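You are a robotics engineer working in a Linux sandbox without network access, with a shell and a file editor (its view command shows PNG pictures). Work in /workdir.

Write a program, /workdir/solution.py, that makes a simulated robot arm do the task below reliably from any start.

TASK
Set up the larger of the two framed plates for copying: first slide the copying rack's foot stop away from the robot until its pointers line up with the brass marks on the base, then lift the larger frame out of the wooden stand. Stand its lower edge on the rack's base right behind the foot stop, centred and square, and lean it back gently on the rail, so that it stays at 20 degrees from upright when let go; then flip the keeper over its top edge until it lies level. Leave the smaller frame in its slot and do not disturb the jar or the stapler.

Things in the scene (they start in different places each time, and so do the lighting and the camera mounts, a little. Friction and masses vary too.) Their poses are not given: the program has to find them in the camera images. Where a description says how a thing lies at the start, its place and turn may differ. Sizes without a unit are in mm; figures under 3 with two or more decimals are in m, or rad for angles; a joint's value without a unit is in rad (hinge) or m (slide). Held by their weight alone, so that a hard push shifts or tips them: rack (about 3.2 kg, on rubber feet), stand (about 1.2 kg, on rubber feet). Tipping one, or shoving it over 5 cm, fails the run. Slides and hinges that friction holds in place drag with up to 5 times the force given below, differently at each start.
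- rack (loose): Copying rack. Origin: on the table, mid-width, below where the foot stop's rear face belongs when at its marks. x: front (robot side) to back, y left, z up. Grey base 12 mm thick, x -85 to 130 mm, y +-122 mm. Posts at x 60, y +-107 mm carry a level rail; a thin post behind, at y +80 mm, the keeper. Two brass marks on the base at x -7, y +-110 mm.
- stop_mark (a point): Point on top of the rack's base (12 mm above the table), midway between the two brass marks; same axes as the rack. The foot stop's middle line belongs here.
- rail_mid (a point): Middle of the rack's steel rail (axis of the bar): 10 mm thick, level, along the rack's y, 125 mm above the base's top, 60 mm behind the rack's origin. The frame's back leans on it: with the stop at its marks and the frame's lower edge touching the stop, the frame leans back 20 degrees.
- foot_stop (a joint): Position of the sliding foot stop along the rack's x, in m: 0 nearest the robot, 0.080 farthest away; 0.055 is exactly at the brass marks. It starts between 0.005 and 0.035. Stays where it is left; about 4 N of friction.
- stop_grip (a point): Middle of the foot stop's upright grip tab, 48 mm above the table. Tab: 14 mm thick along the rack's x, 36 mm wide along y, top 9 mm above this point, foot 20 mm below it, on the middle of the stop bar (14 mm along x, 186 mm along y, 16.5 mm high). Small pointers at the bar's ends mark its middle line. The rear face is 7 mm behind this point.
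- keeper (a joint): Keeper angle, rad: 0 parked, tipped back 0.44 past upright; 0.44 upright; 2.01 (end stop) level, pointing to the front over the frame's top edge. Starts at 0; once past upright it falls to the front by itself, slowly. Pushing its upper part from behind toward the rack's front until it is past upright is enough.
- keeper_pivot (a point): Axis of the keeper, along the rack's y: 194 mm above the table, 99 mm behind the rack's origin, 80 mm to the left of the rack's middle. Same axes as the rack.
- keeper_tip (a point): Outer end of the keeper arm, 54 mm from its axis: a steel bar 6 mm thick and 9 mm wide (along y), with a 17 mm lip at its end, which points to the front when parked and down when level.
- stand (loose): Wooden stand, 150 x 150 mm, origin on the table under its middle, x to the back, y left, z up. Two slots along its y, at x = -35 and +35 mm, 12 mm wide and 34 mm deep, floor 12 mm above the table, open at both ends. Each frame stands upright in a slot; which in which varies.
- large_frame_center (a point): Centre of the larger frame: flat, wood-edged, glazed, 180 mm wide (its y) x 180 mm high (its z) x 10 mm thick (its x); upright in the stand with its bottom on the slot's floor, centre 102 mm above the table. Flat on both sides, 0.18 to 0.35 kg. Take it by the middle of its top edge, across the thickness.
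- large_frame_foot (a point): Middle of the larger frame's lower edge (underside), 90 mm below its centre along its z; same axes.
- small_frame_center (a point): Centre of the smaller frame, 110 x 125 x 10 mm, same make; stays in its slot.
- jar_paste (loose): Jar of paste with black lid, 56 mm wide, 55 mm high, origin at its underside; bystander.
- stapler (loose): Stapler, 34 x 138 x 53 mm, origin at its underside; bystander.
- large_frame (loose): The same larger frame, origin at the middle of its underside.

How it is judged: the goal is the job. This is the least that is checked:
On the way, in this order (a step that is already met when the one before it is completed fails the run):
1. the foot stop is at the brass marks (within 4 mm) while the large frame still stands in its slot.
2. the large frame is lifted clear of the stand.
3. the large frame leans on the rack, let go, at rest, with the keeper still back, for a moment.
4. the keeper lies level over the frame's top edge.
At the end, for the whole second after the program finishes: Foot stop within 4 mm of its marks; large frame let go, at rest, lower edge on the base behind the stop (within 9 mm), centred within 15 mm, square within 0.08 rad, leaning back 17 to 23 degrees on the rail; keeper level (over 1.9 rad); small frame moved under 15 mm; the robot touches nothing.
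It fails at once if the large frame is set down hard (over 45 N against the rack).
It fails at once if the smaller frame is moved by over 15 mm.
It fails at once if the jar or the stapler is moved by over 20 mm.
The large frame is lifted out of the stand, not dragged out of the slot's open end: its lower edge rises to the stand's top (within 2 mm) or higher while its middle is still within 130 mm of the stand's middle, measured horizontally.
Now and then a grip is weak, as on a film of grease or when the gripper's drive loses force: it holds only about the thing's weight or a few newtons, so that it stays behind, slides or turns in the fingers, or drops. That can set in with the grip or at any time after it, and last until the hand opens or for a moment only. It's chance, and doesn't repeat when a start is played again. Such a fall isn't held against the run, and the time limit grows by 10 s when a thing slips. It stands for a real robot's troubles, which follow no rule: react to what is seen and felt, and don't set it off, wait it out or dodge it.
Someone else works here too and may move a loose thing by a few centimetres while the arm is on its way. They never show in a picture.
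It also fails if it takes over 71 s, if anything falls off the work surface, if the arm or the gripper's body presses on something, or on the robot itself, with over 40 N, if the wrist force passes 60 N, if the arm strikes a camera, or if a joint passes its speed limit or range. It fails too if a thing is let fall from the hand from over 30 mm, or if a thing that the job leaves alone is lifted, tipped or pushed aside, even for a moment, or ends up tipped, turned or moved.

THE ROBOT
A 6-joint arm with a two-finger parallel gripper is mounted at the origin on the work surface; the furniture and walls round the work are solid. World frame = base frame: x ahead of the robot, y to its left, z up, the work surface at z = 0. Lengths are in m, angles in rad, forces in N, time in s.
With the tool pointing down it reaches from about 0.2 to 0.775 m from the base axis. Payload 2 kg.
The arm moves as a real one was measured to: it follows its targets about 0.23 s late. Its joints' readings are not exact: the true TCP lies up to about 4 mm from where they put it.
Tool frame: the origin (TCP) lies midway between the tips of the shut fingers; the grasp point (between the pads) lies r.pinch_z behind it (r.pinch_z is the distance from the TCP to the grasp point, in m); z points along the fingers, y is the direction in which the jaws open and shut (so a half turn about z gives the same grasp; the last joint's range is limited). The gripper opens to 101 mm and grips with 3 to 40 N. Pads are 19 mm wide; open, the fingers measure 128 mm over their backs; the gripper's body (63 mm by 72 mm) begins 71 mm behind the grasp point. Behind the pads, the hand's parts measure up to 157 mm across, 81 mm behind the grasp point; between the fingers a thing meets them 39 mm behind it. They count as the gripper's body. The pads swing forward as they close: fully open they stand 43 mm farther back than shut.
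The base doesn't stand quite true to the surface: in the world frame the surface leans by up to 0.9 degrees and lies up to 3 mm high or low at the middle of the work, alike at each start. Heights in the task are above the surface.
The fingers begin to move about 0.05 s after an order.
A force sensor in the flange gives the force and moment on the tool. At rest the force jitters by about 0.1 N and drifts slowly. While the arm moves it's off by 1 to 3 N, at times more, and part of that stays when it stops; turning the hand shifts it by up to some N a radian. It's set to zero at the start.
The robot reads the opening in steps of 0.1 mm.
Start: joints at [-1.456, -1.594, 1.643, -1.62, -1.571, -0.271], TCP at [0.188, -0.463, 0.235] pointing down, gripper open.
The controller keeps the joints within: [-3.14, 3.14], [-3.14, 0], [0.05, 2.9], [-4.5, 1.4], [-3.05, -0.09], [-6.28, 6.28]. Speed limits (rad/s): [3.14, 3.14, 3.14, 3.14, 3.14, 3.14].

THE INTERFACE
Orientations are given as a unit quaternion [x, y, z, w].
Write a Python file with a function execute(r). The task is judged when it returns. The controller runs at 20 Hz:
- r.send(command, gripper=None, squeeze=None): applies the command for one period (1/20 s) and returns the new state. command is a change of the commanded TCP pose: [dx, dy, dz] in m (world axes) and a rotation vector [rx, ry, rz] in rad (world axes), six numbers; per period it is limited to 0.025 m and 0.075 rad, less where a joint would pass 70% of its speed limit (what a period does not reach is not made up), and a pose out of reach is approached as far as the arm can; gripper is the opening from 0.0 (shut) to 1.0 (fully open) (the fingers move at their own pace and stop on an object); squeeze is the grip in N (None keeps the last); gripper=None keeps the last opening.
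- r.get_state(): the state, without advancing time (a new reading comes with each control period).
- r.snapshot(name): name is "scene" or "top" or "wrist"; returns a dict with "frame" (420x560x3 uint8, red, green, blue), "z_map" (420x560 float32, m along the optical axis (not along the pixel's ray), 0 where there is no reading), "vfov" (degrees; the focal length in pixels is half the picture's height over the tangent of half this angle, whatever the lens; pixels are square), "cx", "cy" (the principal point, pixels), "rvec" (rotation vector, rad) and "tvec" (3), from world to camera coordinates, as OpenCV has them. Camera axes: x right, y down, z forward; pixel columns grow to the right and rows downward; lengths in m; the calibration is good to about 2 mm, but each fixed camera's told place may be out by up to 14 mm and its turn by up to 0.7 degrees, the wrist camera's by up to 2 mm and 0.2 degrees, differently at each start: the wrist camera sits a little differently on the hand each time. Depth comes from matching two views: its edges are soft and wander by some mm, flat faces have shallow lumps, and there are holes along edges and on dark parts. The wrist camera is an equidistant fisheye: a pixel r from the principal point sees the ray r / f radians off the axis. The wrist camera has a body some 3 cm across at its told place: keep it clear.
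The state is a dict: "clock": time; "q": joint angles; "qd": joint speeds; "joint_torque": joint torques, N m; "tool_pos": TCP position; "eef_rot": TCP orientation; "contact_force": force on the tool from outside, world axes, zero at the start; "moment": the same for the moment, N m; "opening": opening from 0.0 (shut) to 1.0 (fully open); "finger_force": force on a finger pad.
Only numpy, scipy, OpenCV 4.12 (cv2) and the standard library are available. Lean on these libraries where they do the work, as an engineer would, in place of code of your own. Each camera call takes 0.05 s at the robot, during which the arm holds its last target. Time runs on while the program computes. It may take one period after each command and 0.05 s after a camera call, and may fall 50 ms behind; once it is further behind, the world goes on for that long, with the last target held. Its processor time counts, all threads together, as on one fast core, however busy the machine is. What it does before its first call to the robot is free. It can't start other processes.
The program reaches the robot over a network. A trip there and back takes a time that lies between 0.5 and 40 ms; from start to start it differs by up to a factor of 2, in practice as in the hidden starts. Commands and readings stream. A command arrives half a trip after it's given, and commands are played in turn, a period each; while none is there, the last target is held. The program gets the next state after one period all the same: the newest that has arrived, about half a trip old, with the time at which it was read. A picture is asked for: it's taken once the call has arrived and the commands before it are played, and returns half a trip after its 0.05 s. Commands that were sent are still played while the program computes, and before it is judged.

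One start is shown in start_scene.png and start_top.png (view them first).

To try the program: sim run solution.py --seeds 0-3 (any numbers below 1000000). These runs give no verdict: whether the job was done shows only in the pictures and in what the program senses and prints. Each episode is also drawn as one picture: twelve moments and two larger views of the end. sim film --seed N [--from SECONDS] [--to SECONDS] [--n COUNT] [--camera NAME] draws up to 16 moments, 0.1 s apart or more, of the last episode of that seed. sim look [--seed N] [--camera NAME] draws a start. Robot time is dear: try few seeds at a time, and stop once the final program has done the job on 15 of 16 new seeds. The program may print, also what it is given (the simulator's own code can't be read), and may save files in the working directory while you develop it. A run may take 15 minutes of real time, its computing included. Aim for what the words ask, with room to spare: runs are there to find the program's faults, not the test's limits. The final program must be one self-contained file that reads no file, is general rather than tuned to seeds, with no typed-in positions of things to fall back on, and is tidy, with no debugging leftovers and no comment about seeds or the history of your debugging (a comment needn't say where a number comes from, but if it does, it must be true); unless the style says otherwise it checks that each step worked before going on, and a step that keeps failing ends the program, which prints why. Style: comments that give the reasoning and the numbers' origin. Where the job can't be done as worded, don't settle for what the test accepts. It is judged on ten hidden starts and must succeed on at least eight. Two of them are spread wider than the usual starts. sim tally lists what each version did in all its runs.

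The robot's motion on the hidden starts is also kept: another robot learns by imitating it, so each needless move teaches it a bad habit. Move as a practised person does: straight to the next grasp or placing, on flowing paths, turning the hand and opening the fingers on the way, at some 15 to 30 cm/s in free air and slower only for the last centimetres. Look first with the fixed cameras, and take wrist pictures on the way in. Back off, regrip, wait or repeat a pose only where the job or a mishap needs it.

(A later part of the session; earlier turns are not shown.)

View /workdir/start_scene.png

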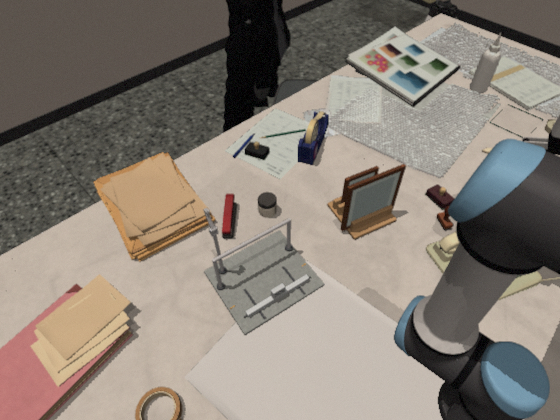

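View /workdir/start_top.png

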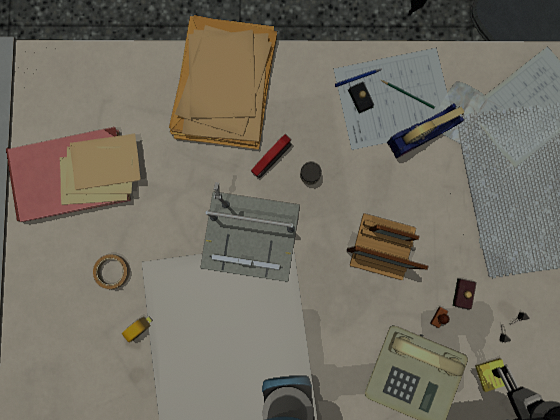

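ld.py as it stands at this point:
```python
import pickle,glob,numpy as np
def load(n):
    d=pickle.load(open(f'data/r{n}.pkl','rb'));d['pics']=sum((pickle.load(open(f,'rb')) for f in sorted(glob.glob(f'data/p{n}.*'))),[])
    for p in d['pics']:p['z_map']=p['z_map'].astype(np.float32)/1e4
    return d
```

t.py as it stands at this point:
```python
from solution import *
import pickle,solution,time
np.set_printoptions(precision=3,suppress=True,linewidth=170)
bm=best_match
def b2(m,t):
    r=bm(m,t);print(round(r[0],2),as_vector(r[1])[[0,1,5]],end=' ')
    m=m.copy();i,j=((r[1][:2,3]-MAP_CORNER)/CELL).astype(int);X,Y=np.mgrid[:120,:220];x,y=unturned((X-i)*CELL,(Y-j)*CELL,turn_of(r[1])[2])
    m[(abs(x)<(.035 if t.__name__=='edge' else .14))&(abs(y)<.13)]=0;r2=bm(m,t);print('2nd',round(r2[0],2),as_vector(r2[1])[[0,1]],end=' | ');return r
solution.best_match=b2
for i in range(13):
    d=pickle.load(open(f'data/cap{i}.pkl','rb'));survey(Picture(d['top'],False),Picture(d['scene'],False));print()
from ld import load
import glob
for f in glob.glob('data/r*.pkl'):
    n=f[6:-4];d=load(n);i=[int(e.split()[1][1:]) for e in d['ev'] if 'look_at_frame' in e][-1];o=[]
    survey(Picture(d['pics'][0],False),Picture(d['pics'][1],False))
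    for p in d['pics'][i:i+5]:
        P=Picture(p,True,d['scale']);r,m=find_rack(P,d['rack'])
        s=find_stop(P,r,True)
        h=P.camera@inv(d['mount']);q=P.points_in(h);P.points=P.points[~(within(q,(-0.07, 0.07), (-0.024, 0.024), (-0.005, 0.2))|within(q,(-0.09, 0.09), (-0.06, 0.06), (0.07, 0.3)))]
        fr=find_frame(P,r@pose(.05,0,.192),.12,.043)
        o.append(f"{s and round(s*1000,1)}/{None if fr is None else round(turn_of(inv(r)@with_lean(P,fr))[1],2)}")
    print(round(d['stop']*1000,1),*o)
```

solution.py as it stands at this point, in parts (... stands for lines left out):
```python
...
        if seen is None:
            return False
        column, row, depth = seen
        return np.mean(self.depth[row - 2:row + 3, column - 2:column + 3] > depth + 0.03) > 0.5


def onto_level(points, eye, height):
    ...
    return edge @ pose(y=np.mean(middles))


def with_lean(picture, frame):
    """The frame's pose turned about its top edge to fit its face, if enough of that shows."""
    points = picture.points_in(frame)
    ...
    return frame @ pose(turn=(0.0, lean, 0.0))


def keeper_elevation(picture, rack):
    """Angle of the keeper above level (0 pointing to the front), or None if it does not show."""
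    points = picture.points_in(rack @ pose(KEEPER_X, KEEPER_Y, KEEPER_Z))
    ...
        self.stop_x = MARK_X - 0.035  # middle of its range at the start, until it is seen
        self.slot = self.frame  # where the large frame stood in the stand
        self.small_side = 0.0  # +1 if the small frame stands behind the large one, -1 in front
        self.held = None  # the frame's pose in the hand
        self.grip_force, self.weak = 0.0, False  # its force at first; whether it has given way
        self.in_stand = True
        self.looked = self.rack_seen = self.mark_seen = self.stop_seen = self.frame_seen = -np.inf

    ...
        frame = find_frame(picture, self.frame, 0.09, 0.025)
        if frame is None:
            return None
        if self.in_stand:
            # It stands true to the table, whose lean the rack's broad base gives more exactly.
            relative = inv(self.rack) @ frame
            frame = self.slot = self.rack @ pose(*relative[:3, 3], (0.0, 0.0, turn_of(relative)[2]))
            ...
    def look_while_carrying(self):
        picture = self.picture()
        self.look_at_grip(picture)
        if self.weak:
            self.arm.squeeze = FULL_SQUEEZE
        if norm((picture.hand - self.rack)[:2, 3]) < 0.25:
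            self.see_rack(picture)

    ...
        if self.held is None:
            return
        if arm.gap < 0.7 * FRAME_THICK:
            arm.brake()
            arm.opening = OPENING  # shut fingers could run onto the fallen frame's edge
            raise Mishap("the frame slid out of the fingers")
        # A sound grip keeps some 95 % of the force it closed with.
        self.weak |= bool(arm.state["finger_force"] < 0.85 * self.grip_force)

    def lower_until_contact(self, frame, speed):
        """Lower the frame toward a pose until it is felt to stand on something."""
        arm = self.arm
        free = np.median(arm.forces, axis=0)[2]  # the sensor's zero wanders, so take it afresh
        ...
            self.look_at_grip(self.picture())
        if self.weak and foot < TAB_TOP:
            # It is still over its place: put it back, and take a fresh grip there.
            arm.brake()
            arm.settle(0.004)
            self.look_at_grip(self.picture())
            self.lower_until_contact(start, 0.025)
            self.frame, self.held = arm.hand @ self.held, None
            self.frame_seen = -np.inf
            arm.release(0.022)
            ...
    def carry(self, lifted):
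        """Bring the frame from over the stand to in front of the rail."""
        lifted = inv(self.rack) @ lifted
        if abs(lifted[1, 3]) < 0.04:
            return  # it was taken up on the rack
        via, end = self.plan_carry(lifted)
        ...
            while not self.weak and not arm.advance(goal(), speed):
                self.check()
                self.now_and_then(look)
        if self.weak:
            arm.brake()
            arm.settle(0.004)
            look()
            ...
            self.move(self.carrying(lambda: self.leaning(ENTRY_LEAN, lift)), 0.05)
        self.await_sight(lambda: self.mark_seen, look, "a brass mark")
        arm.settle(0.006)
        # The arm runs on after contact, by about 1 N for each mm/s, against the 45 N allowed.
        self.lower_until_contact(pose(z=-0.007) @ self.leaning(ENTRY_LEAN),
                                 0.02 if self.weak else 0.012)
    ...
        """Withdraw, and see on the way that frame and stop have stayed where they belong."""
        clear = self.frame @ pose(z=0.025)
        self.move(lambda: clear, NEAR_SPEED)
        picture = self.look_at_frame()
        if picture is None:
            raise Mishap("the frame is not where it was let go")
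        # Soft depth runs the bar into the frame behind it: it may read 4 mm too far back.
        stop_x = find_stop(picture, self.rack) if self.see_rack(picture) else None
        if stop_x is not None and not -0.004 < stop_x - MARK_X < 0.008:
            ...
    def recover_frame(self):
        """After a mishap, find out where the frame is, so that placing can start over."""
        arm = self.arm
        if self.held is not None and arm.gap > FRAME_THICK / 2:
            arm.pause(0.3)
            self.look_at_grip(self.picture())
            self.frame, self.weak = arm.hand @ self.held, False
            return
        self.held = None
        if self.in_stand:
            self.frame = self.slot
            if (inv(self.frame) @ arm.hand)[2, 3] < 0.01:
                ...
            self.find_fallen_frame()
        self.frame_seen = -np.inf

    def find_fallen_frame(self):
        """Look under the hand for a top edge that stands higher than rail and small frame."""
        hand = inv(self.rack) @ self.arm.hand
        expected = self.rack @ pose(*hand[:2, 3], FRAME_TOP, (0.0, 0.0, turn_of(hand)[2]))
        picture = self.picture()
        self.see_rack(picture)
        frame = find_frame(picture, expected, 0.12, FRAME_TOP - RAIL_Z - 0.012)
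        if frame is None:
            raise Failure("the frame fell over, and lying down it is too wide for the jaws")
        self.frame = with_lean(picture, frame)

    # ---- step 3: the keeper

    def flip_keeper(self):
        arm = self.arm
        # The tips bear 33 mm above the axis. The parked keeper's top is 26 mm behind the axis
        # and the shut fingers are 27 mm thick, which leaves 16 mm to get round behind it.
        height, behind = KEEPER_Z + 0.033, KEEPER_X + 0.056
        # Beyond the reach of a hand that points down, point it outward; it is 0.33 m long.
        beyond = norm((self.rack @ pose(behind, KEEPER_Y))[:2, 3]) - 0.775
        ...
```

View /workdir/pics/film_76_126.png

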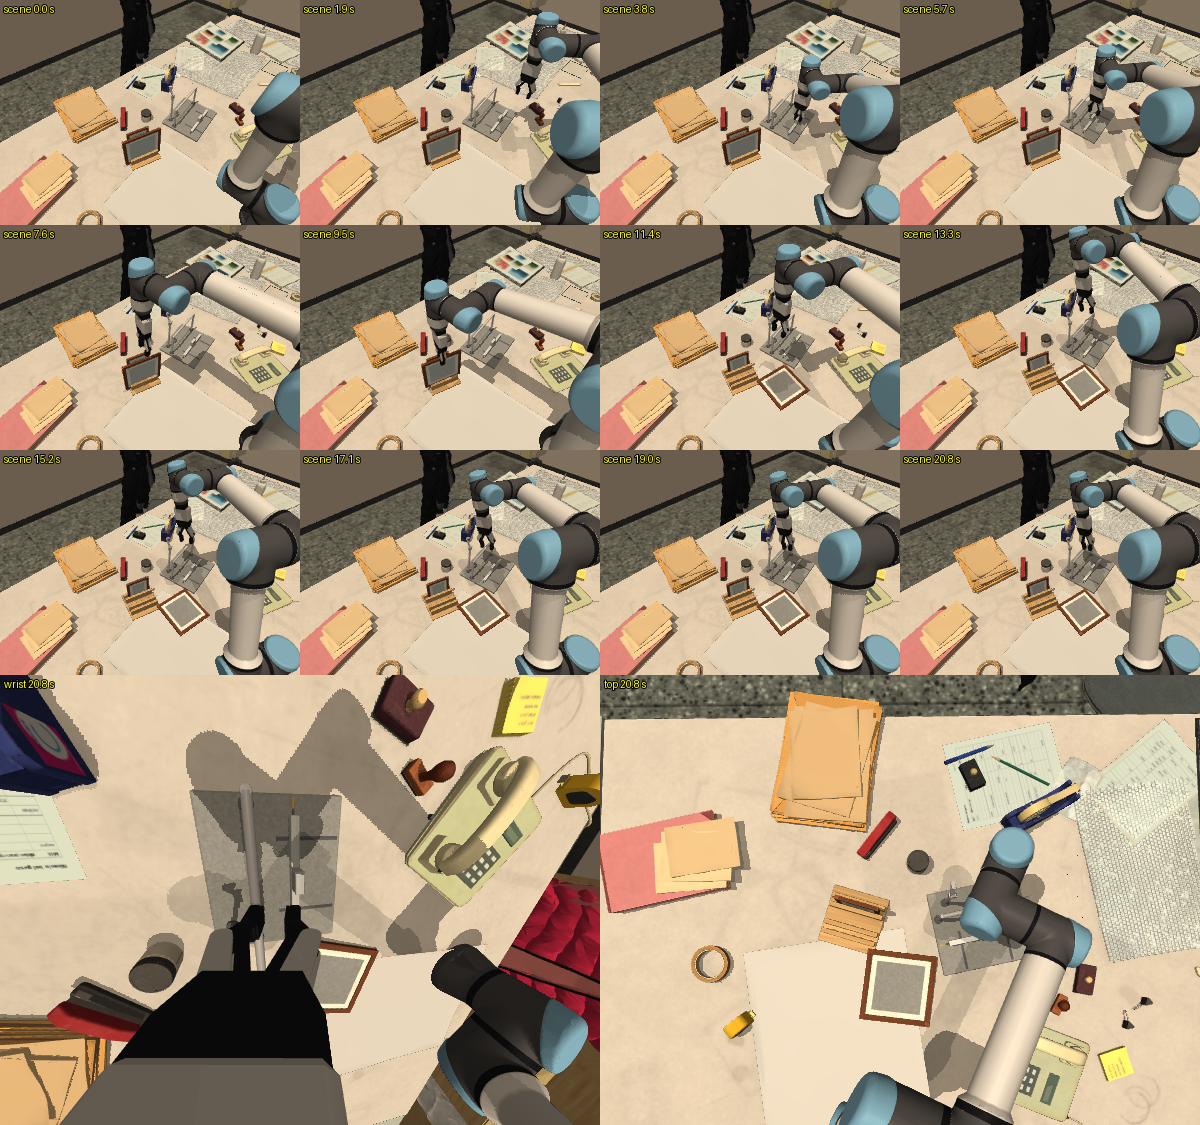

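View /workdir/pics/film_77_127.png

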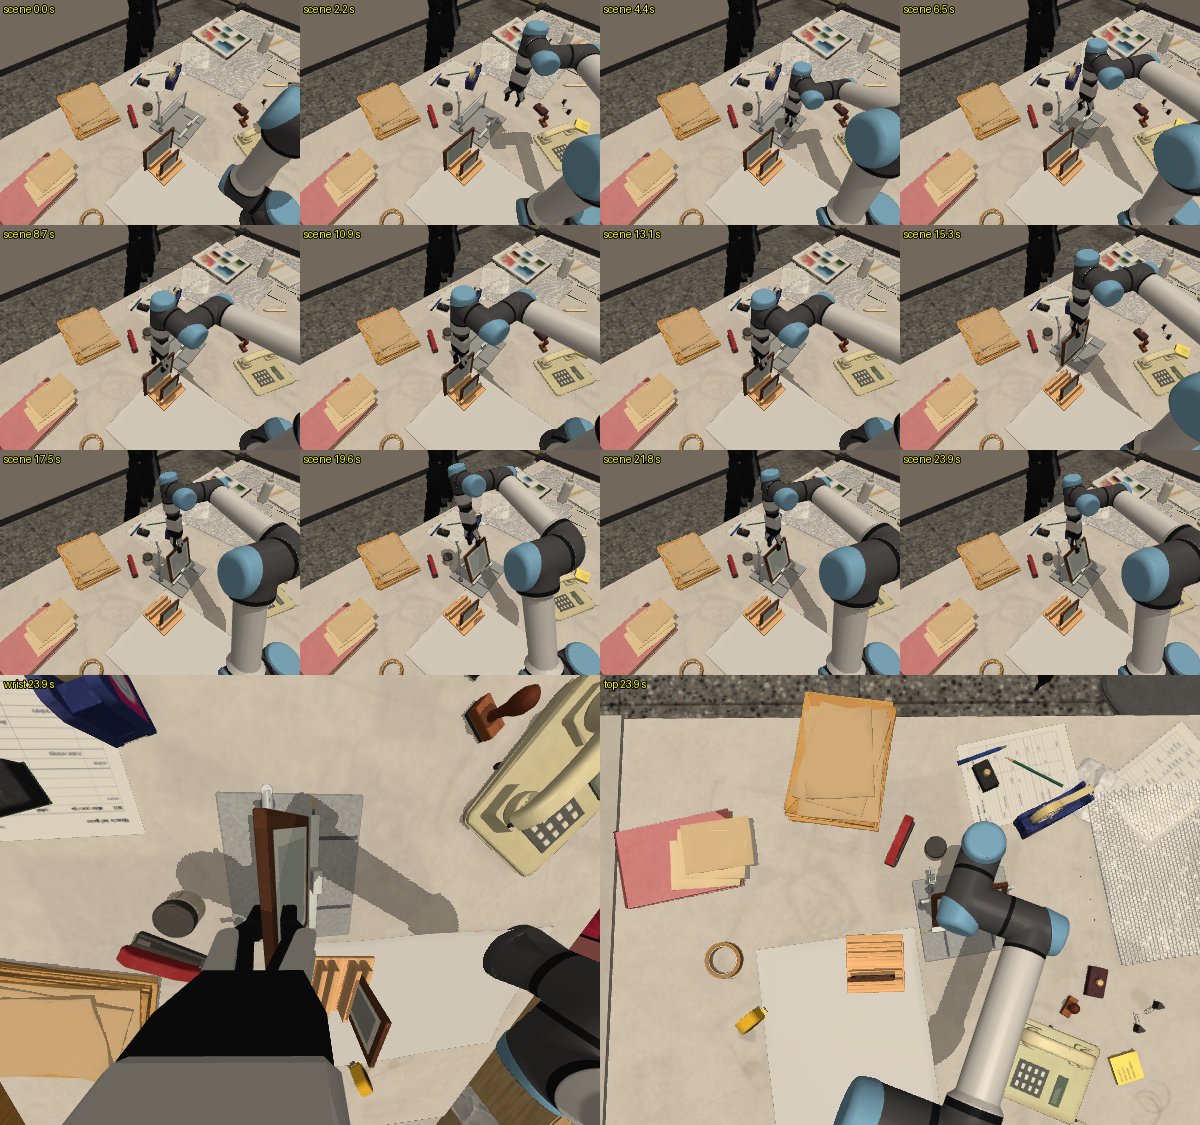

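```bash
cd /workdir; cat > t.py <<'E'
from solution import *
from ld import load
d=load('553_-130');P=Picture(d['pics'][31],True,d['scale']);F=d['rack']@pose(.0645,0,.1836,(0,.337,0))
for e in (-.097,-.1,-.103):
    c,r,z=P.project(F,(0,e,0),3);print(z,(P.depth[r-3:r+4,c-4:c+5]*1000).astype(int))
E
python3 t.py
```

```text
0.14416145635724364 [[181 188   0   0   0 292 298 299 299]
 [181 187   0   0   0 294 300 300 300]
 [181 186   0   0 279 295 299 300 301]
 [182 184 200   0 278 295 300 300 301]
 [181 184 197 232 278 298 300 301 301]
 [181 183 194 230 280 298 300 301 301]
 [181 182 193 227 278 298 301 300 302]]
0.14306369542423075 [[179 182 190   0   0   0   0 302 304]
 [179 185 196   0   0   0 292 301 301]
 [182 186 202   0   0 284 294 300 300]
 [180 188   0   0   0 288 294 298 298]
 [180 188   0   0   0 288 297   0 299]
 [183 188   0   0   0 292 296 298 301]
 [181 188   0   0   0 292 298 299 299]]
0.14196593449121786 [[224   0 271 290 300 303 305 305 307]
 [195 210   0 262   0 302 304 305 307]
 [181 188 201   0   0 293 304 305 306]
 [180 181 190   0   0   0 298 305 308]
 [179 180 185   0   0   0 294 304 307]
 [  0 180 186 197   0   0   0 303 305]
 [179 182 190   0   0   0   0 302 304]]
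```

```bash
cd /workdir; python3 - <<'E'
s=open('solution.py').read()
def rep(a,b):
    global s
    assert s.count(a)==1,(s.count(a),a)
    s=s.replace(a,b)
def cut(a,b,new):
    global s
    i=s.index(a);j=s.index(b,i) if b else len(s)
    s=s[:i]+new+s[j:]
rep('''        return np.mean(self.depth[row - 2:row + 3, column - 2:column + 3] > depth + 0.03) > 0.5
''','''        patch = self.depth[row - 3:row + 4, column - 3:column + 4]
        patch = patch[patch > 0]  # holes along edges say nothing
        return patch.size >= 6 and np.mean(patch > depth + 0.02) > 0.8
''')
cut('def with_lean','def keeper_elevation','')
cut('    def find_fallen_frame','    # ---- step 3','''    def find_fallen_frame(self):
        """Look under the hand for a top edge that stands higher than rail and small frame."""
        hand = inv(self.rack) @ self.arm.hand
        height = FRAME_TOP + 0.02  # it may have landed on the stop or the stand
        expected = self.rack @ pose(*hand[:2, 3], height, (0.0, 0.0, turn_of(hand)[2]))
        picture = self.picture()
        self.see_rack(picture)
        frame = find_frame(picture, expected, 0.12, height - RAIL_Z - 0.012)
        if frame is None:
            raise Failure("the frame fell over, and lying down it is too wide for the jaws")
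        # It stands upright, unless its top overhangs the rail: then its back rests on that.
        x, y, z = (inv(frame) @ self.rack @ pose(RAIL_X, 0.0, RAIL_Z))[:3, 3]
        touch = min((RAIL_RADIUS + FRAME_THICK / 2) / np.hypot(x, z), 1.0)
        lean = np.arctan2(-x, -z) + np.arcsin(touch)
        on_rail = abs(y) < POST_Y + 0.02 and 0 < lean < 0.8
        self.frame = frame @ pose(turn=(0.0, lean if on_rail else 0.0, 0.0))

''')
rep('''            arm.brake()
            arm.opening = OPENING  # shut''','''            arm.brake()
            self.held, arm.opening = None, OPENING  # shut''')
rep('''        # A sound grip keeps some 95 % of the force it closed with.
        self.weak |= bool(arm.state["finger_force"] < 0.85 * self.grip_force)
''','''        # A sound grip keeps some 95 % of the force it closed with.
        self.weak |= bool(arm.state["finger_force"] < 0.85 * self.grip_force)
        if self.weak:
            arm.squeeze = FULL_SQUEEZE
''')
rep('''        if self.weak:
            self.arm.squeeze = FULL_SQUEEZE
        if norm(''','''        if norm(''')
rep("if self.held is not None and arm.gap > FRAME_THICK / 2:","if self.held is not None:")
rep('''            return
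        self.held = None
        if self.in_stand:''','''            return
        if self.in_stand:''')
rep('''            self.frame, self.weak = arm.hand @ self.held, False
''','''            self.frame = arm.hand @ self.held
''')
rep('''            self.lower_until_contact(start, 0.025)
''','''            if (inv(start) @ as_pose(arm.lead) @ self.held)[2, 3] > 0.004:
                self.lower_until_contact(start, 0.02)
''')
rep("if abs(lifted[1, 3]) < 0.04:","if abs(lifted[0, 3]) < 0.12 and abs(lifted[1, 3]) < BASE_HALF[1]:")
rep("TRIES = 4","TRIES = 5")
rep("by about 1 N for each mm/s, against the 45 N allowed","by up to 1.5 N for each mm/s, against the 45 N allowed")
rep('''        picture = self.look_at_frame()
        if picture is None:
            raise Mishap("the frame is not where it was let go")
''','''        picture = self.look_at_frame() or self.look_at_frame()
        if picture is None:
            raise Mishap("the frame is not where it was let go")
''')
open('solution.py','w').write(s)
E
sed -n '360,900p' solution.py; awk 'length>100{print FILENAME":"FNR": "length}' solution.py
```

```text
    if len(points) < 40:
        return None
    x = onto_level(points, picture.eye_in(rack), BAR_TOP)[:, 0]
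    x = x[abs(x - np.median(x)) < 0.75 * BAR_THICK]
    return float(x.mean()) if len(x) >= 40 else None


def find_frame(picture, frame, reach, drop):
    """The pose of the frame's top edge, within `reach` of the expected and `drop` below it."""
    points = picture.points_in(frame)
    points = points[within(points, (-reach, reach), (-0.1 - reach, 0.1 + reach), (-drop, 0.02))]
    if len(points) < 60:
        return None

    # The best supported line seen from above, so that the keeper nearby has no say.
    def best_strip(yaw):
        across = unturned(points[:, 0], points[:, 1], yaw)[0]
        counts = np.convolve(np.bincount(((across + 0.3) / 0.002).astype(int)), np.ones(6), "same")
        return counts.max(), counts.argmax() * 0.002 - 0.3, yaw

    _, offset, yaw = max(map(best_strip, np.arange(-0.42, 0.43, 0.03)))
    strip = pose(turn=(0.0, 0.0, yaw)) @ pose(x=offset)
    points = apply(inv(strip), points)
    points = points[abs(points[:, 0]) < 0.010]

    # The crest of each 8 mm slice lies on the top edge, whatever shows of the face below.
    slices = np.floor(points[:, 1] / 0.008)
    crests = []
    for index in np.unique(slices):
        part = points[slices == index]
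        part = part[part[:, 2] > np.percentile(part[:, 2], 85) - 0.003]
        if len(part) >= 6:
            crests.append(part.mean(0))
    if len(crests) < 5:
        return None
    line = cv2.fitLine(np.array(crests) * 1000, cv2.DIST_L1, 0, 0.01, 0.001).ravel().astype(float)
    along = line[:3] * np.sign(line[1])
    edge = pose(*line[3:] / 1000, (np.arcsin(along[2]), 0.0, np.arctan2(-along[0], along[1])))
    points = apply(inv(edge), points)
    y = points[(abs(points[:, 0]) < 0.007) & (abs(points[:, 2]) < 0.004), 1]
    if len(y) < 40:
        return None

    # An end counts only if the table shows beyond it; else the hand or the border cut it off.
    edge = frame @ strip @ edge
    middles = [end - side * FRAME_SIZE / 2
               for side, end in zip((-1, 1), np.percentile(y, (0.5, 99.5)))
               if picture.sees_past(edge, (0.0, end + side * 0.010, 0.0))]
    if not middles or np.ptp(middles) > 0.015:
        return None
    return edge @ pose(y=np.mean(middles))


def keeper_elevation(picture, rack):
    """Angle of the keeper above level (0 pointing to the front), or None if it does not show."""
    points = picture.points_in(rack @ pose(KEEPER_X, KEEPER_Y, KEEPER_Z))
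    points = points[within(points, (-0.06, 0.06), (-0.006, 0.006), (-0.004, 0.06))]
    radius = np.hypot(points[:, 0], points[:, 2])
    on_arm = (radius > 0.025) & (radius < KEEPER_LENGTH - 0.004)
    if on_arm.sum() < 8:
        return None
    # The face that shows lies 3 mm, half the bar's thickness, off the line through the axis.
    return np.median(np.arctan2(points[:, 2], -points[:, 0])[on_arm] - 0.003 / radius[on_arm])


# ---------------------------------------------------------------- the arm

class Arm:
    """Flowing motion: a lead point runs from goal to goal and the arm gets its moving average.

    Averaging over 0.3 s ramps the speed and rounds the corners, also when a goal changes on the
    way, so successive moves join up without stopping.
    """

    def __init__(self, robot):
        self.robot = robot
        self.state = robot.get_state()
        self.sent = as_vector(self.hand)
        self.forces = deque([self.state["contact_force"]], maxlen=5)
        self.opening, self.squeeze = FULL_OPENING, FRAME_SQUEEZE
        self.idle = 0.0  # how long the command has been at rest
        self.hold(self.hand)

    @property
    def hand(self):
        turn = Rotation.from_quat(self.state["eef_rot"]) * TOOL_AXES.inv()
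        return pose(*self.state["tool_pos"], turn.as_rotvec())

    @property
    def gap(self):
        return self.state["opening"] * FULL_OPENING

    @property
    def clock(self):
        return self.state["clock"]

    @property
    def force(self):
        return self.state["contact_force"]

    def hold(self, hand):
        """Drop whatever motion is under way and stay at this pose."""
        self.lead = as_vector(hand)
        self.trail = deque([self.lead] * 6, maxlen=6)

    def brake(self):
        """Stop where the last command ends, but go no lower than the hand is now."""
        here = as_pose(self.sent)
        here[2, 3] = max(here[2, 3], self.hand[2, 3])
        self.hold(here)

    def pause(self, seconds):
        for _ in range(round(seconds / PERIOD)):
            self.step()

    def step(self):
        self.trail.append(self.lead)
        target = np.mean(self.trail, axis=0)
        move = target[:3] - self.sent[:3]
        turn = (Rotation.from_rotvec(target[3:]) * Rotation.from_rotvec(self.sent[3:]).inv())
        turn = turn.as_rotvec()
        # The controller drops what passes 25 mm or 0.075 rad a period, so never ask for that.
        share = 1 / max(1.0, norm(move) / 0.024, norm(turn) / 0.07)
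        self.state = self.robot.send(np.r_[move, turn] * share, self.opening / FULL_OPENING,
                                     self.squeeze)
        self.sent = self.sent + (target - self.sent) * share
        self.forces.append(self.force)
        # It also drops what is out of reach. That shows as an offset that stays with nothing
        # pushing, and counting on from the true pose makes it up.
        self.idle = self.idle + PERIOD if norm(move) < 1e-5 else 0.0
        if self.idle > 0.5 and self.lag() > 0.003 and norm(self.force) < 8.0:
            self.sent, self.idle = as_vector(self.hand), 0.0

    def advance(self, goal, speed):
        """One period toward a goal; True once the lead point is there."""
        way = as_vector(goal) - self.lead
        periods = max(norm(way[:3]) / speed, norm(way[3:]) / TURN_SPEED) / PERIOD
        self.lead = self.lead + way / max(1.0, periods)
        self.step()
        return periods <= 1

    def lag(self):
        return norm(self.lead[:3] - self.state["tool_pos"])

    def settle(self, tolerance, limit=1.0):
        """Let the arm catch up with the lead point."""
        end = self.clock + limit
        while self.lag() > tolerance and self.clock < end:
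            self.step()

    def close(self, squeeze):
        """Shut the fingers until they stop; returns the gap between them."""
        self.opening, self.squeeze = 0.0, squeeze
        start, before = self.clock, np.inf
        while self.clock < start + 0.25 or (before - self.gap > 0.0003 and self.clock < start + 2):
            before = self.gap
            self.step()
        return self.gap

    def release(self, opening):
        """Open the fingers, and go on as soon as they are well on their way."""
        free, end = min(self.gap + 0.008, opening - 0.002), self.clock + 1.0
        self.opening = opening
        while self.gap < free and self.clock < end:
            self.step()


# ---------------------------------------------------------------- the job

class Job:
    def __init__(self, robot):
        self.robot = robot
        self.arm = Arm(robot)
        self.rack, self.frame = survey(Picture(robot.snapshot("top"), False),
                                       Picture(robot.snapshot("scene"), False))
        # The arm stands still here, so this gives the camera's place on the hand, and from it
        # the hand's pose at the very moment of any later picture.
        self.mount = inv(self.arm.hand) @ Picture(robot.snapshot("wrist"), True).camera
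        self.depth_scales = []
        self.stop_x = MARK_X - 0.035  # middle of its range at the start, until it is seen
        self.slot = self.frame  # where the large frame stood in the stand
        self.small_side = 0.0  # +1 if the small frame stands behind the large one, -1 in front
        self.held = None  # the frame's pose in the hand
        self.grip_force, self.weak = 0.0, False  # its force at first; whether it has given way
        self.in_stand = True
        self.looked = self.rack_seen = self.mark_seen = self.stop_seen = self.frame_seen = -np.inf

    # ---- looking

    def picture(self):
        """A wrist picture without the hand's own points, and the hand's pose when it was taken."""
        scale = np.median(self.depth_scales) if self.depth_scales else 1.0
        picture = Picture(self.robot.snapshot("wrist"), True, scale)
        picture.scale, picture.hand = scale, picture.camera @ inv(self.mount)
        points = picture.points_in(picture.hand)
        fingers = within(points, (-0.07, 0.07), (-0.024, 0.024), (-0.005, 0.2))
        body = within(points, (-0.09, 0.09), (-0.06, 0.06), (0.07, 0.3))
        picture.points = picture.points[~(fingers | body)]
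        self.looked = self.arm.clock
        return picture

    def see_rack(self, picture):
        """Update the rack's pose; True if a brass mark showed, as the fine work needs."""
        rack, marks = find_rack(picture, self.rack)
        if rack is None:
            return False
        self.rack, self.rack_seen = rack, self.arm.clock
        if marks:
            self.mark_seen = self.arm.clock
        if len(marks) == 2:
            # Stereo depth is out by up to about 1 %; the marks' known spacing measures that.
            scale = picture.scale * 2 * MARK_Y / norm(marks[1] - marks[0])
            if abs(scale - 1) < 0.025:
                self.depth_scales.append(scale)
        return bool(marks)

    def look_at_stop(self):
        """Update rack and stop; returns the picture if it showed both."""
        picture = self.picture()
        stop_x = find_stop(picture, self.rack) if self.see_rack(picture) else None
        if stop_x is None:
            return None
        self.stop_x, self.stop_seen = stop_x, self.arm.clock
        return picture

    def look_at_rack(self):
        self.see_rack(self.picture())

    def look_at_frame(self):
        """Update the pose of the frame where it stands; returns the picture if it showed."""
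        picture = self.picture()
        frame = find_frame(picture, self.frame, 0.09, 0.025)
        if frame is None:
            return None
        if self.in_stand:
            # It stands true to the table, whose lean the rack's broad base gives more exactly.
            relative = inv(self.rack) @ frame
            frame = self.slot = self.rack @ pose(*relative[:3, 3], (0.0, 0.0, turn_of(relative)[2]))
            points = picture.points_in(frame @ pose(z=SMALL_TOP - FRAME_TOP))
            front, back = (within(points, (x - 0.015, x + 0.015), (-0.07, 0.07), (-0.05, 0.01)).sum()
                           for x in (-SLOT_PITCH, SLOT_PITCH))
            if abs(back - front) > 30:
                self.small_side = np.sign(back - front)
        self.frame, self.frame_seen = frame, self.arm.clock
        return picture

    def look_at_grip(self, picture):
        """Update the frame's pose in the hand, and note if it has slipped."""
        frame = find_frame(picture, picture.hand @ self.held, 0.015, GRIP_DEPTH + 0.02)
        if frame is None:
            return
        # The pads fix its turn except about the jaws' axis, and that shows only to 0.02 rad.
        seen = inv(picture.hand) @ frame
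        roll = turn_of(seen)[0]
        turn = pose(turn=(roll if abs(roll) > 0.02 else 0.0, 0.0, 0.0))
        # The place is surest in the middle of the half that the camera sees.
        half = pose(y=-FRAME_SIZE / 4)
        held = pose(*(seen @ half)[:3, 3]) @ turn @ inv(half)
        self.weak |= bool(self.held[2, 3] - held[2, 3] > 0.003)
        self.held = held

    def look_while_carrying(self):
        picture = self.picture()
        self.look_at_grip(picture)
        if norm((picture.hand - self.rack)[:2, 3]) < 0.25:
            self.see_rack(picture)

    # ---- moving

    def move(self, goal, speed, look=None, force_limit=15.0):
        """Send the lead point to goal(), which pictures taken on the way keep up to date."""
        while not self.arm.advance(goal(), speed):
            self.check(force_limit)
            self.now_and_then(look)

    def reach_in(self, edge, depth, look):
        """Lower the open fingers to `depth` astride an upright edge, whose top is at edge().

        The pictures go on until the fingers are past the top. Should the edge turn out to have
        been moved, the hand stays above it until it has caught up sideways.
        """
        arm, end = self.arm, self.arm.clock + 6.0
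        while True:
            hand, lead = ((inv(edge()) @ at)[:3, 3] for at in (arm.hand, as_pose(arm.lead)))
            hand_off, lead_off = (np.hypot(at[0], at[1] / 2) for at in (hand, lead))
            # A funnel: 6 mm off at the top, and the arm makes up 4 mm for each 10 mm above that.
            if hand_off > 0.006 + 0.4 * max(hand[2], 0.0):
                arm.advance(edge() @ pose(z=max(lead[2], 0.02)), NEAR_SPEED)
            elif lead_off > 0.005 and lead[2] > 0:
                arm.advance(edge() @ pose(z=0.02), NEAR_SPEED)
            else:
                speed = NEAR_SPEED if lead[2] > 0.015 - depth else 0.08
                if arm.advance(edge() @ pose(z=-depth), speed) and hand[2] < 0.006 - depth:
                    return
            self.check()
            if arm.clock > end:
                raise Mishap("the hand does not get to its goal")
            if hand[2] > 0:
                self.now_and_then(look)

    def check(self, force_limit=15.0):
        """Feel for a collision, and for the grip on the frame."""
        arm = self.arm
        if norm(arm.force) > force_limit:
            arm.hold(arm.hand)
            raise Mishap("the hand met something")
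        if self.held is None:
            return
        if arm.gap < 0.7 * FRAME_THICK:
            arm.brake()
            self.held, arm.opening = None, OPENING  # shut fingers could run onto the fallen frame's edge
            raise Mishap("the frame slid out of the fingers")
        # A sound grip keeps some 95 % of the force it closed with.
        self.weak |= bool(arm.state["finger_force"] < 0.85 * self.grip_force)
        if self.weak:
            arm.squeeze = FULL_SQUEEZE

    def lower_until_contact(self, frame, speed):
        """Lower the frame toward a pose until it is felt to stand on something."""
        arm = self.arm
        free = np.median(arm.forces, axis=0)[2]  # the sensor's zero wanders, so take it afresh
        goal, end = frame @ inv(self.held), arm.clock + 5.0
        while arm.force[2] - free < 4.0 and arm.clock < end:
            self.check()
            if arm.advance(goal, speed) and arm.lag() < 0.001:
                break
        arm.hold(arm.hand)

    def now_and_then(self, look):
        if look and self.arm.clock - self.looked > LOOK_EVERY:
            look()

    def when_near(self, goal, look):
        """Pictures from afar would only make the motion stutter."""
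        return lambda: norm((goal() - self.arm.hand)[:2, 3]) < 0.22 and look()

    def await_sight(self, seen, look, what):
        """Go on only with a picture from the last second; as a rule one was taken on the way."""
        end = self.arm.clock + 1.2
        while self.arm.clock - seen() > 1.0:
            if self.arm.clock > end:
                raise Mishap(f"the wrist camera does not show {what}")
            self.arm.step()
            look()

    def back_off(self):
        """Open the empty fingers and withdraw along them."""
        self.arm.release(OPENING)
        above = as_pose(self.arm.lead) @ pose(z=0.045)
        while not self.arm.advance(above, NEAR_SPEED):
            pass

    # ---- step 1: the foot stop

    def set_stop(self):
        arm = self.arm

        def over_tab(height):
            return lambda: self.rack @ pose(self.stop_x, 0.0, height)

        hover = over_tab(TAB_TOP + 0.055)
        look = self.when_near(hover, self.look_at_stop)
        arm.opening = OPENING
        away = (inv(hover()) @ arm.hand)[:2, 3]
        if norm(away) > 0.12:
            # Stay above the frames until over the rack, then slope down in front of the rail.
            x, y = 0.09 * away / norm(away)
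            self.move(lambda: over_tab(CRUISE_Z)() @ pose(min(x, -0.025), y), FREE_SPEED, look)
        self.move(hover, 0.22, look)
        self.await_sight(lambda: self.stop_seen, self.look_at_stop, "the foot stop")
        self.reach_in(over_tab(TAB_TOP), 0.018, look)  # the tips stay 10 mm above the bar
        if abs(arm.close(FULL_SQUEEZE) - BAR_THICK) > 0.004:
            raise Mishap("the fingers missed the stop's tab")

        # Slide by what the picture shows to be left, so a rack that creeps along does no harm.
        start = self.rack
        for _ in range(5):
            picture = self.look_at_stop()
            if picture is None:
                raise Mishap("the stop and its mark do not show")
            left = MARK_X - self.stop_x
            if abs(left) < 0.0012:
                break
            if norm((self.rack - start)[:2, 3]) > 0.012 or arm.gap > BAR_THICK + 0.006:
                raise Mishap("the stop does not follow the hand")
            goal = as_pose(arm.lead)
            spring = np.copysign(0.0006, left)  # the arm gives about this much under the drag
            goal[:3, 3] += self.rack[:3, 0] * (left + spring + (inv(goal) @ picture.hand)[0, 3])
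            # Up to 20 N of drag, and as much again downward as the closing pads swing forward.
            self.move(lambda: goal, 0.06, force_limit=42.0)
            arm.settle(0.0012, limit=0.7)
        if abs(MARK_X - self.stop_x) > 0.002:
            raise Mishap("the stop is not at its marks")
        arm.release(0.034)  # no wider while the knuckles pass the rail
        clear = as_pose(arm.lead) @ pose(z=0.035)
        self.move(lambda: clear, NEAR_SPEED)
        self.look_at_stop()
        if abs(MARK_X - self.stop_x) > 0.002:
            raise Mishap("the stop moved when it was let go")

    # ---- step 2: the frame

    def look_for_frame(self):
        return self.when_near(lambda: self.frame, self.look_at_frame)()

    def go_to_stand(self):
        """Rise in front of the rail and cross over to the frame, above the keeper if need be."""
        side = np.sign((inv(self.rack) @ self.frame)[1, 3])
        risen, hover = self.rack @ pose(-0.025, 0.06 * side, CRUISE_Z - 0.01), pose(z=0.055)
        keeper = apply(self.rack, np.array([KEEPER_X + 0.012, KEEPER_Y, 0.0]))
        if distance_to_segments(keeper, risen[:3, 3], self.frame[:3, 3]) < 0.08:
            risen, hover = risen @ pose(z=0.055), pose(z=0.09)
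        self.move(lambda: risen, FREE_SPEED)
        self.arm.opening = OPENING
        self.move(lambda: self.frame @ hover, FREE_SPEED, self.look_for_frame)

    def take_frame(self):
        """Grip the frame by the middle of its top edge, in the stand or wherever it has landed."""
        arm = self.arm
        self.await_sight(lambda: self.frame_seen, self.look_at_frame, "the large frame")
        # If it leans on the rail, the rear finger has to stop short of that.
        x, y, z = (inv(self.frame) @ self.rack @ pose(RAIL_X, 0.0, RAIL_Z))[:3, 3]
        on_rail = abs(x) < 0.04 and abs(y) < POST_Y + 0.02
        depth = min(GRIP_DEPTH, -z - RAIL_RADIUS - 0.006) if on_rail else GRIP_DEPTH
        if depth < 0.012:
            raise Failure("too little of the frame stands clear of the rail to grip it")
        self.reach_in(lambda: self.frame, depth, self.look_for_frame)
        if abs(arm.close(FRAME_SQUEEZE) - FRAME_THICK) > 0.004:
            raise Mishap("the fingers missed the frame")
        self.held = pose(z=(inv(arm.hand) @ self.frame)[2, 3])
        self.grip_force, self.weak = min(arm.state["finger_force"], FRAME_SQUEEZE), False

    def carrying(self, frame):
        """The hand's goal for a goal of the frame, however that lies in the fingers by then."""
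        return lambda: frame() @ inv(self.held)

    def leaning(self, lean, lift=0.0):
        """The frame leaning about its rear lower edge behind the stop, drawn up by `lift`."""
        # Leaning, its front corner then just clears the stop, which may yield to as little as 4 N.
        heel = self.stop_x + BAR_THICK / 2 + FRAME_THICK
        return (self.rack @ pose(heel, 0.0, BASE_TOP, (0.0, lean, 0.0))
                @ pose(-FRAME_THICK / 2, 0.0, FRAME_SIZE + lift))

    def plan_carry(self, start):
        """The shortest, lowest way to the front of the rail: a via point and the end.

        All three are poses of the frame relative to the rack.
        """
        spread = np.linspace(-1, 1, 13)[:, None]
        small = [[side * SLOT_PITCH, 0, 0] + spread * [0, SMALL_WIDTH / 2 + 0.015, 0]
                 for side in (-1, 1) if side != -self.small_side]
        # Points, height and berth; the rack gets a wide one, since someone may shift it.
        obstacles = [
            (apply(inv(self.rack) @ self.slot, small), SMALL_TOP, 0.035),
            ([RAIL_X, 0, 0] + spread * [0, POST_Y + 0.008, 0], RAIL_Z + RAIL_RADIUS, 0.05),
            ([KEEPER_X + 0.01, KEEPER_Y, 0] + spread * [0.02, 0, 0], KEEPER_Z + KEEPER_LENGTH, 0.04),
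        ]
        # x, y and turn. At the end the brass marks just show in front of the frame.
        first, last = np.r_[start[:2, 3], turn_of(start)[2]], np.array([0.003, 0.0, 0.0])
        options = []
        for shares in [(0.5, 0.5, 0.5), (0.0, 0.5, 0.5), (1.0, 0.5, 0.5), (1.0, 0.25, 0.5),
                       (1.0, 0.0, 1.0)]:
            via = first + (last - first) * shares
            path = np.vstack([np.linspace(first, via, 12), np.linspace(via, last, 12)])
            half = FRAME_SIZE / 2 * np.c_[-np.sin(path[:, 2]), np.cos(path[:, 2])]
            ends = path[:, :2] - half, path[:, :2] + half
            height = TAB_TOP  # the tab is also higher than the stand, the jar and the stapler
            for points, top, berth in obstacles:
                at_start = distance_to_segments(points, ends[0][0], ends[1][0])
                if distance_to_segments(points, *ends) < min(berth, at_start - 0.002):
                    height = max(height, top)
            length = norm((via - first)[:2]) + norm((last - via)[:2])
            options.append((length + 2 * height, height, tuple(via)))
        _, height, via = min(options)
        top = height + 0.028 + FRAME_SIZE
        return [pose(x, y, top, (0.0, 0.0, yaw)) for x, y, yaw in (via, last)]

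    def lift(self):
        """Raise the frame past the slot's walls and the tab, making sure that it comes along."""
        arm, start = self.arm, self.frame
        # Straight up; a leaning frame also goes back a little, so as to rub neither tab nor rail.
        foot = (inv(self.rack) @ start @ pose(z=-FRAME_SIZE))[2, 3]
        way = max(TAB_TOP + 0.025 - foot, 0.015) * (start[:3, 2] + 2 * self.rack[:3, 2]) / 3
        goal = pose(*way) @ as_pose(arm.lead)
        there = False
        while not (there or self.weak):
            there = arm.advance(goal, NEAR_SPEED)
            self.check(25.0)
        if not self.weak:
            self.look_at_grip(self.picture())
        if self.weak and foot < TAB_TOP:
            # It is still over its place: put it back, and take a fresh grip there.
            arm.brake()
            arm.settle(0.004)
            self.look_at_grip(self.picture())
            if (inv(start) @ as_pose(arm.lead) @ self.held)[2, 3] > 0.004:
                self.lower_until_contact(start, 0.02)
            self.frame, self.held = arm.hand @ self.held, None
            self.frame_seen = -np.inf
            arm.release(0.022)
            raise Slip("the grip gave way as the frame was lifted")
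        self.in_stand = False
        return pose(*way) @ start

    def carry(self, lifted):
        """Bring the frame from over the stand to in front of the rail."""
        lifted = inv(self.rack) @ lifted
        if abs(lifted[0, 3]) < 0.12 and abs(lifted[1, 3]) < BASE_HALF[1]:
            return  # it was taken up on the rack
        via, end = self.plan_carry(lifted)
        risen = self.rack @ pose(z=max(end[2, 3] - lifted[2, 3], 0.0)) @ lifted
        self.move(self.carrying(lambda: risen), 0.22)
        self.move(self.carrying(lambda: self.rack @ via), FREE_SPEED, self.look_while_carrying)
        self.move(self.carrying(lambda: self.rack @ end), 0.22, self.look_while_carrying)

    def set_down(self):
        """Lower the frame along its own plane, which brings its edge in behind the stop last."""
        arm, look = self.arm, self.look_while_carrying
        self.await_sight(lambda: self.rack_seen, look, "the rack")
        self.move(self.carrying(lambda: self.leaning(ENTRY_LEAN, 0.062)), NEAR_SPEED, look)
        # Briskly only while the grip is sound: a frame that has slid meets the base too soon.
        for height, lift, speed in ((0.0, 0.022, 0.09), (0.004, 0.0, 0.05)):
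            goal = self.carrying(lambda: pose(z=height) @ self.leaning(ENTRY_LEAN, lift))
            while not self.weak and not arm.advance(goal(), speed):
                self.check()
                self.now_and_then(look)
        if self.weak:
            arm.brake()
            arm.settle(0.004)
            look()
            lift = (inv(self.leaning(ENTRY_LEAN)) @ as_pose(arm.lead) @ self.held)[2, 3]
            self.move(self.carrying(lambda: self.leaning(ENTRY_LEAN, lift)), 0.05)
        self.await_sight(lambda: self.mark_seen, look, "a brass mark")
        arm.settle(0.006)
        # The arm runs on after contact, by up to 1.5 N for each mm/s, against the 45 N allowed.
        self.lower_until_contact(pose(z=-0.007) @ self.leaning(ENTRY_LEAN),
                                 0.02 if self.weak else 0.012)

    def lean_back(self):
        arm = self.arm
        standing = arm.hand
solution.py:352: 102
solution.py:599: 101
solution.py:670: 105
solution.py:815: 101
```

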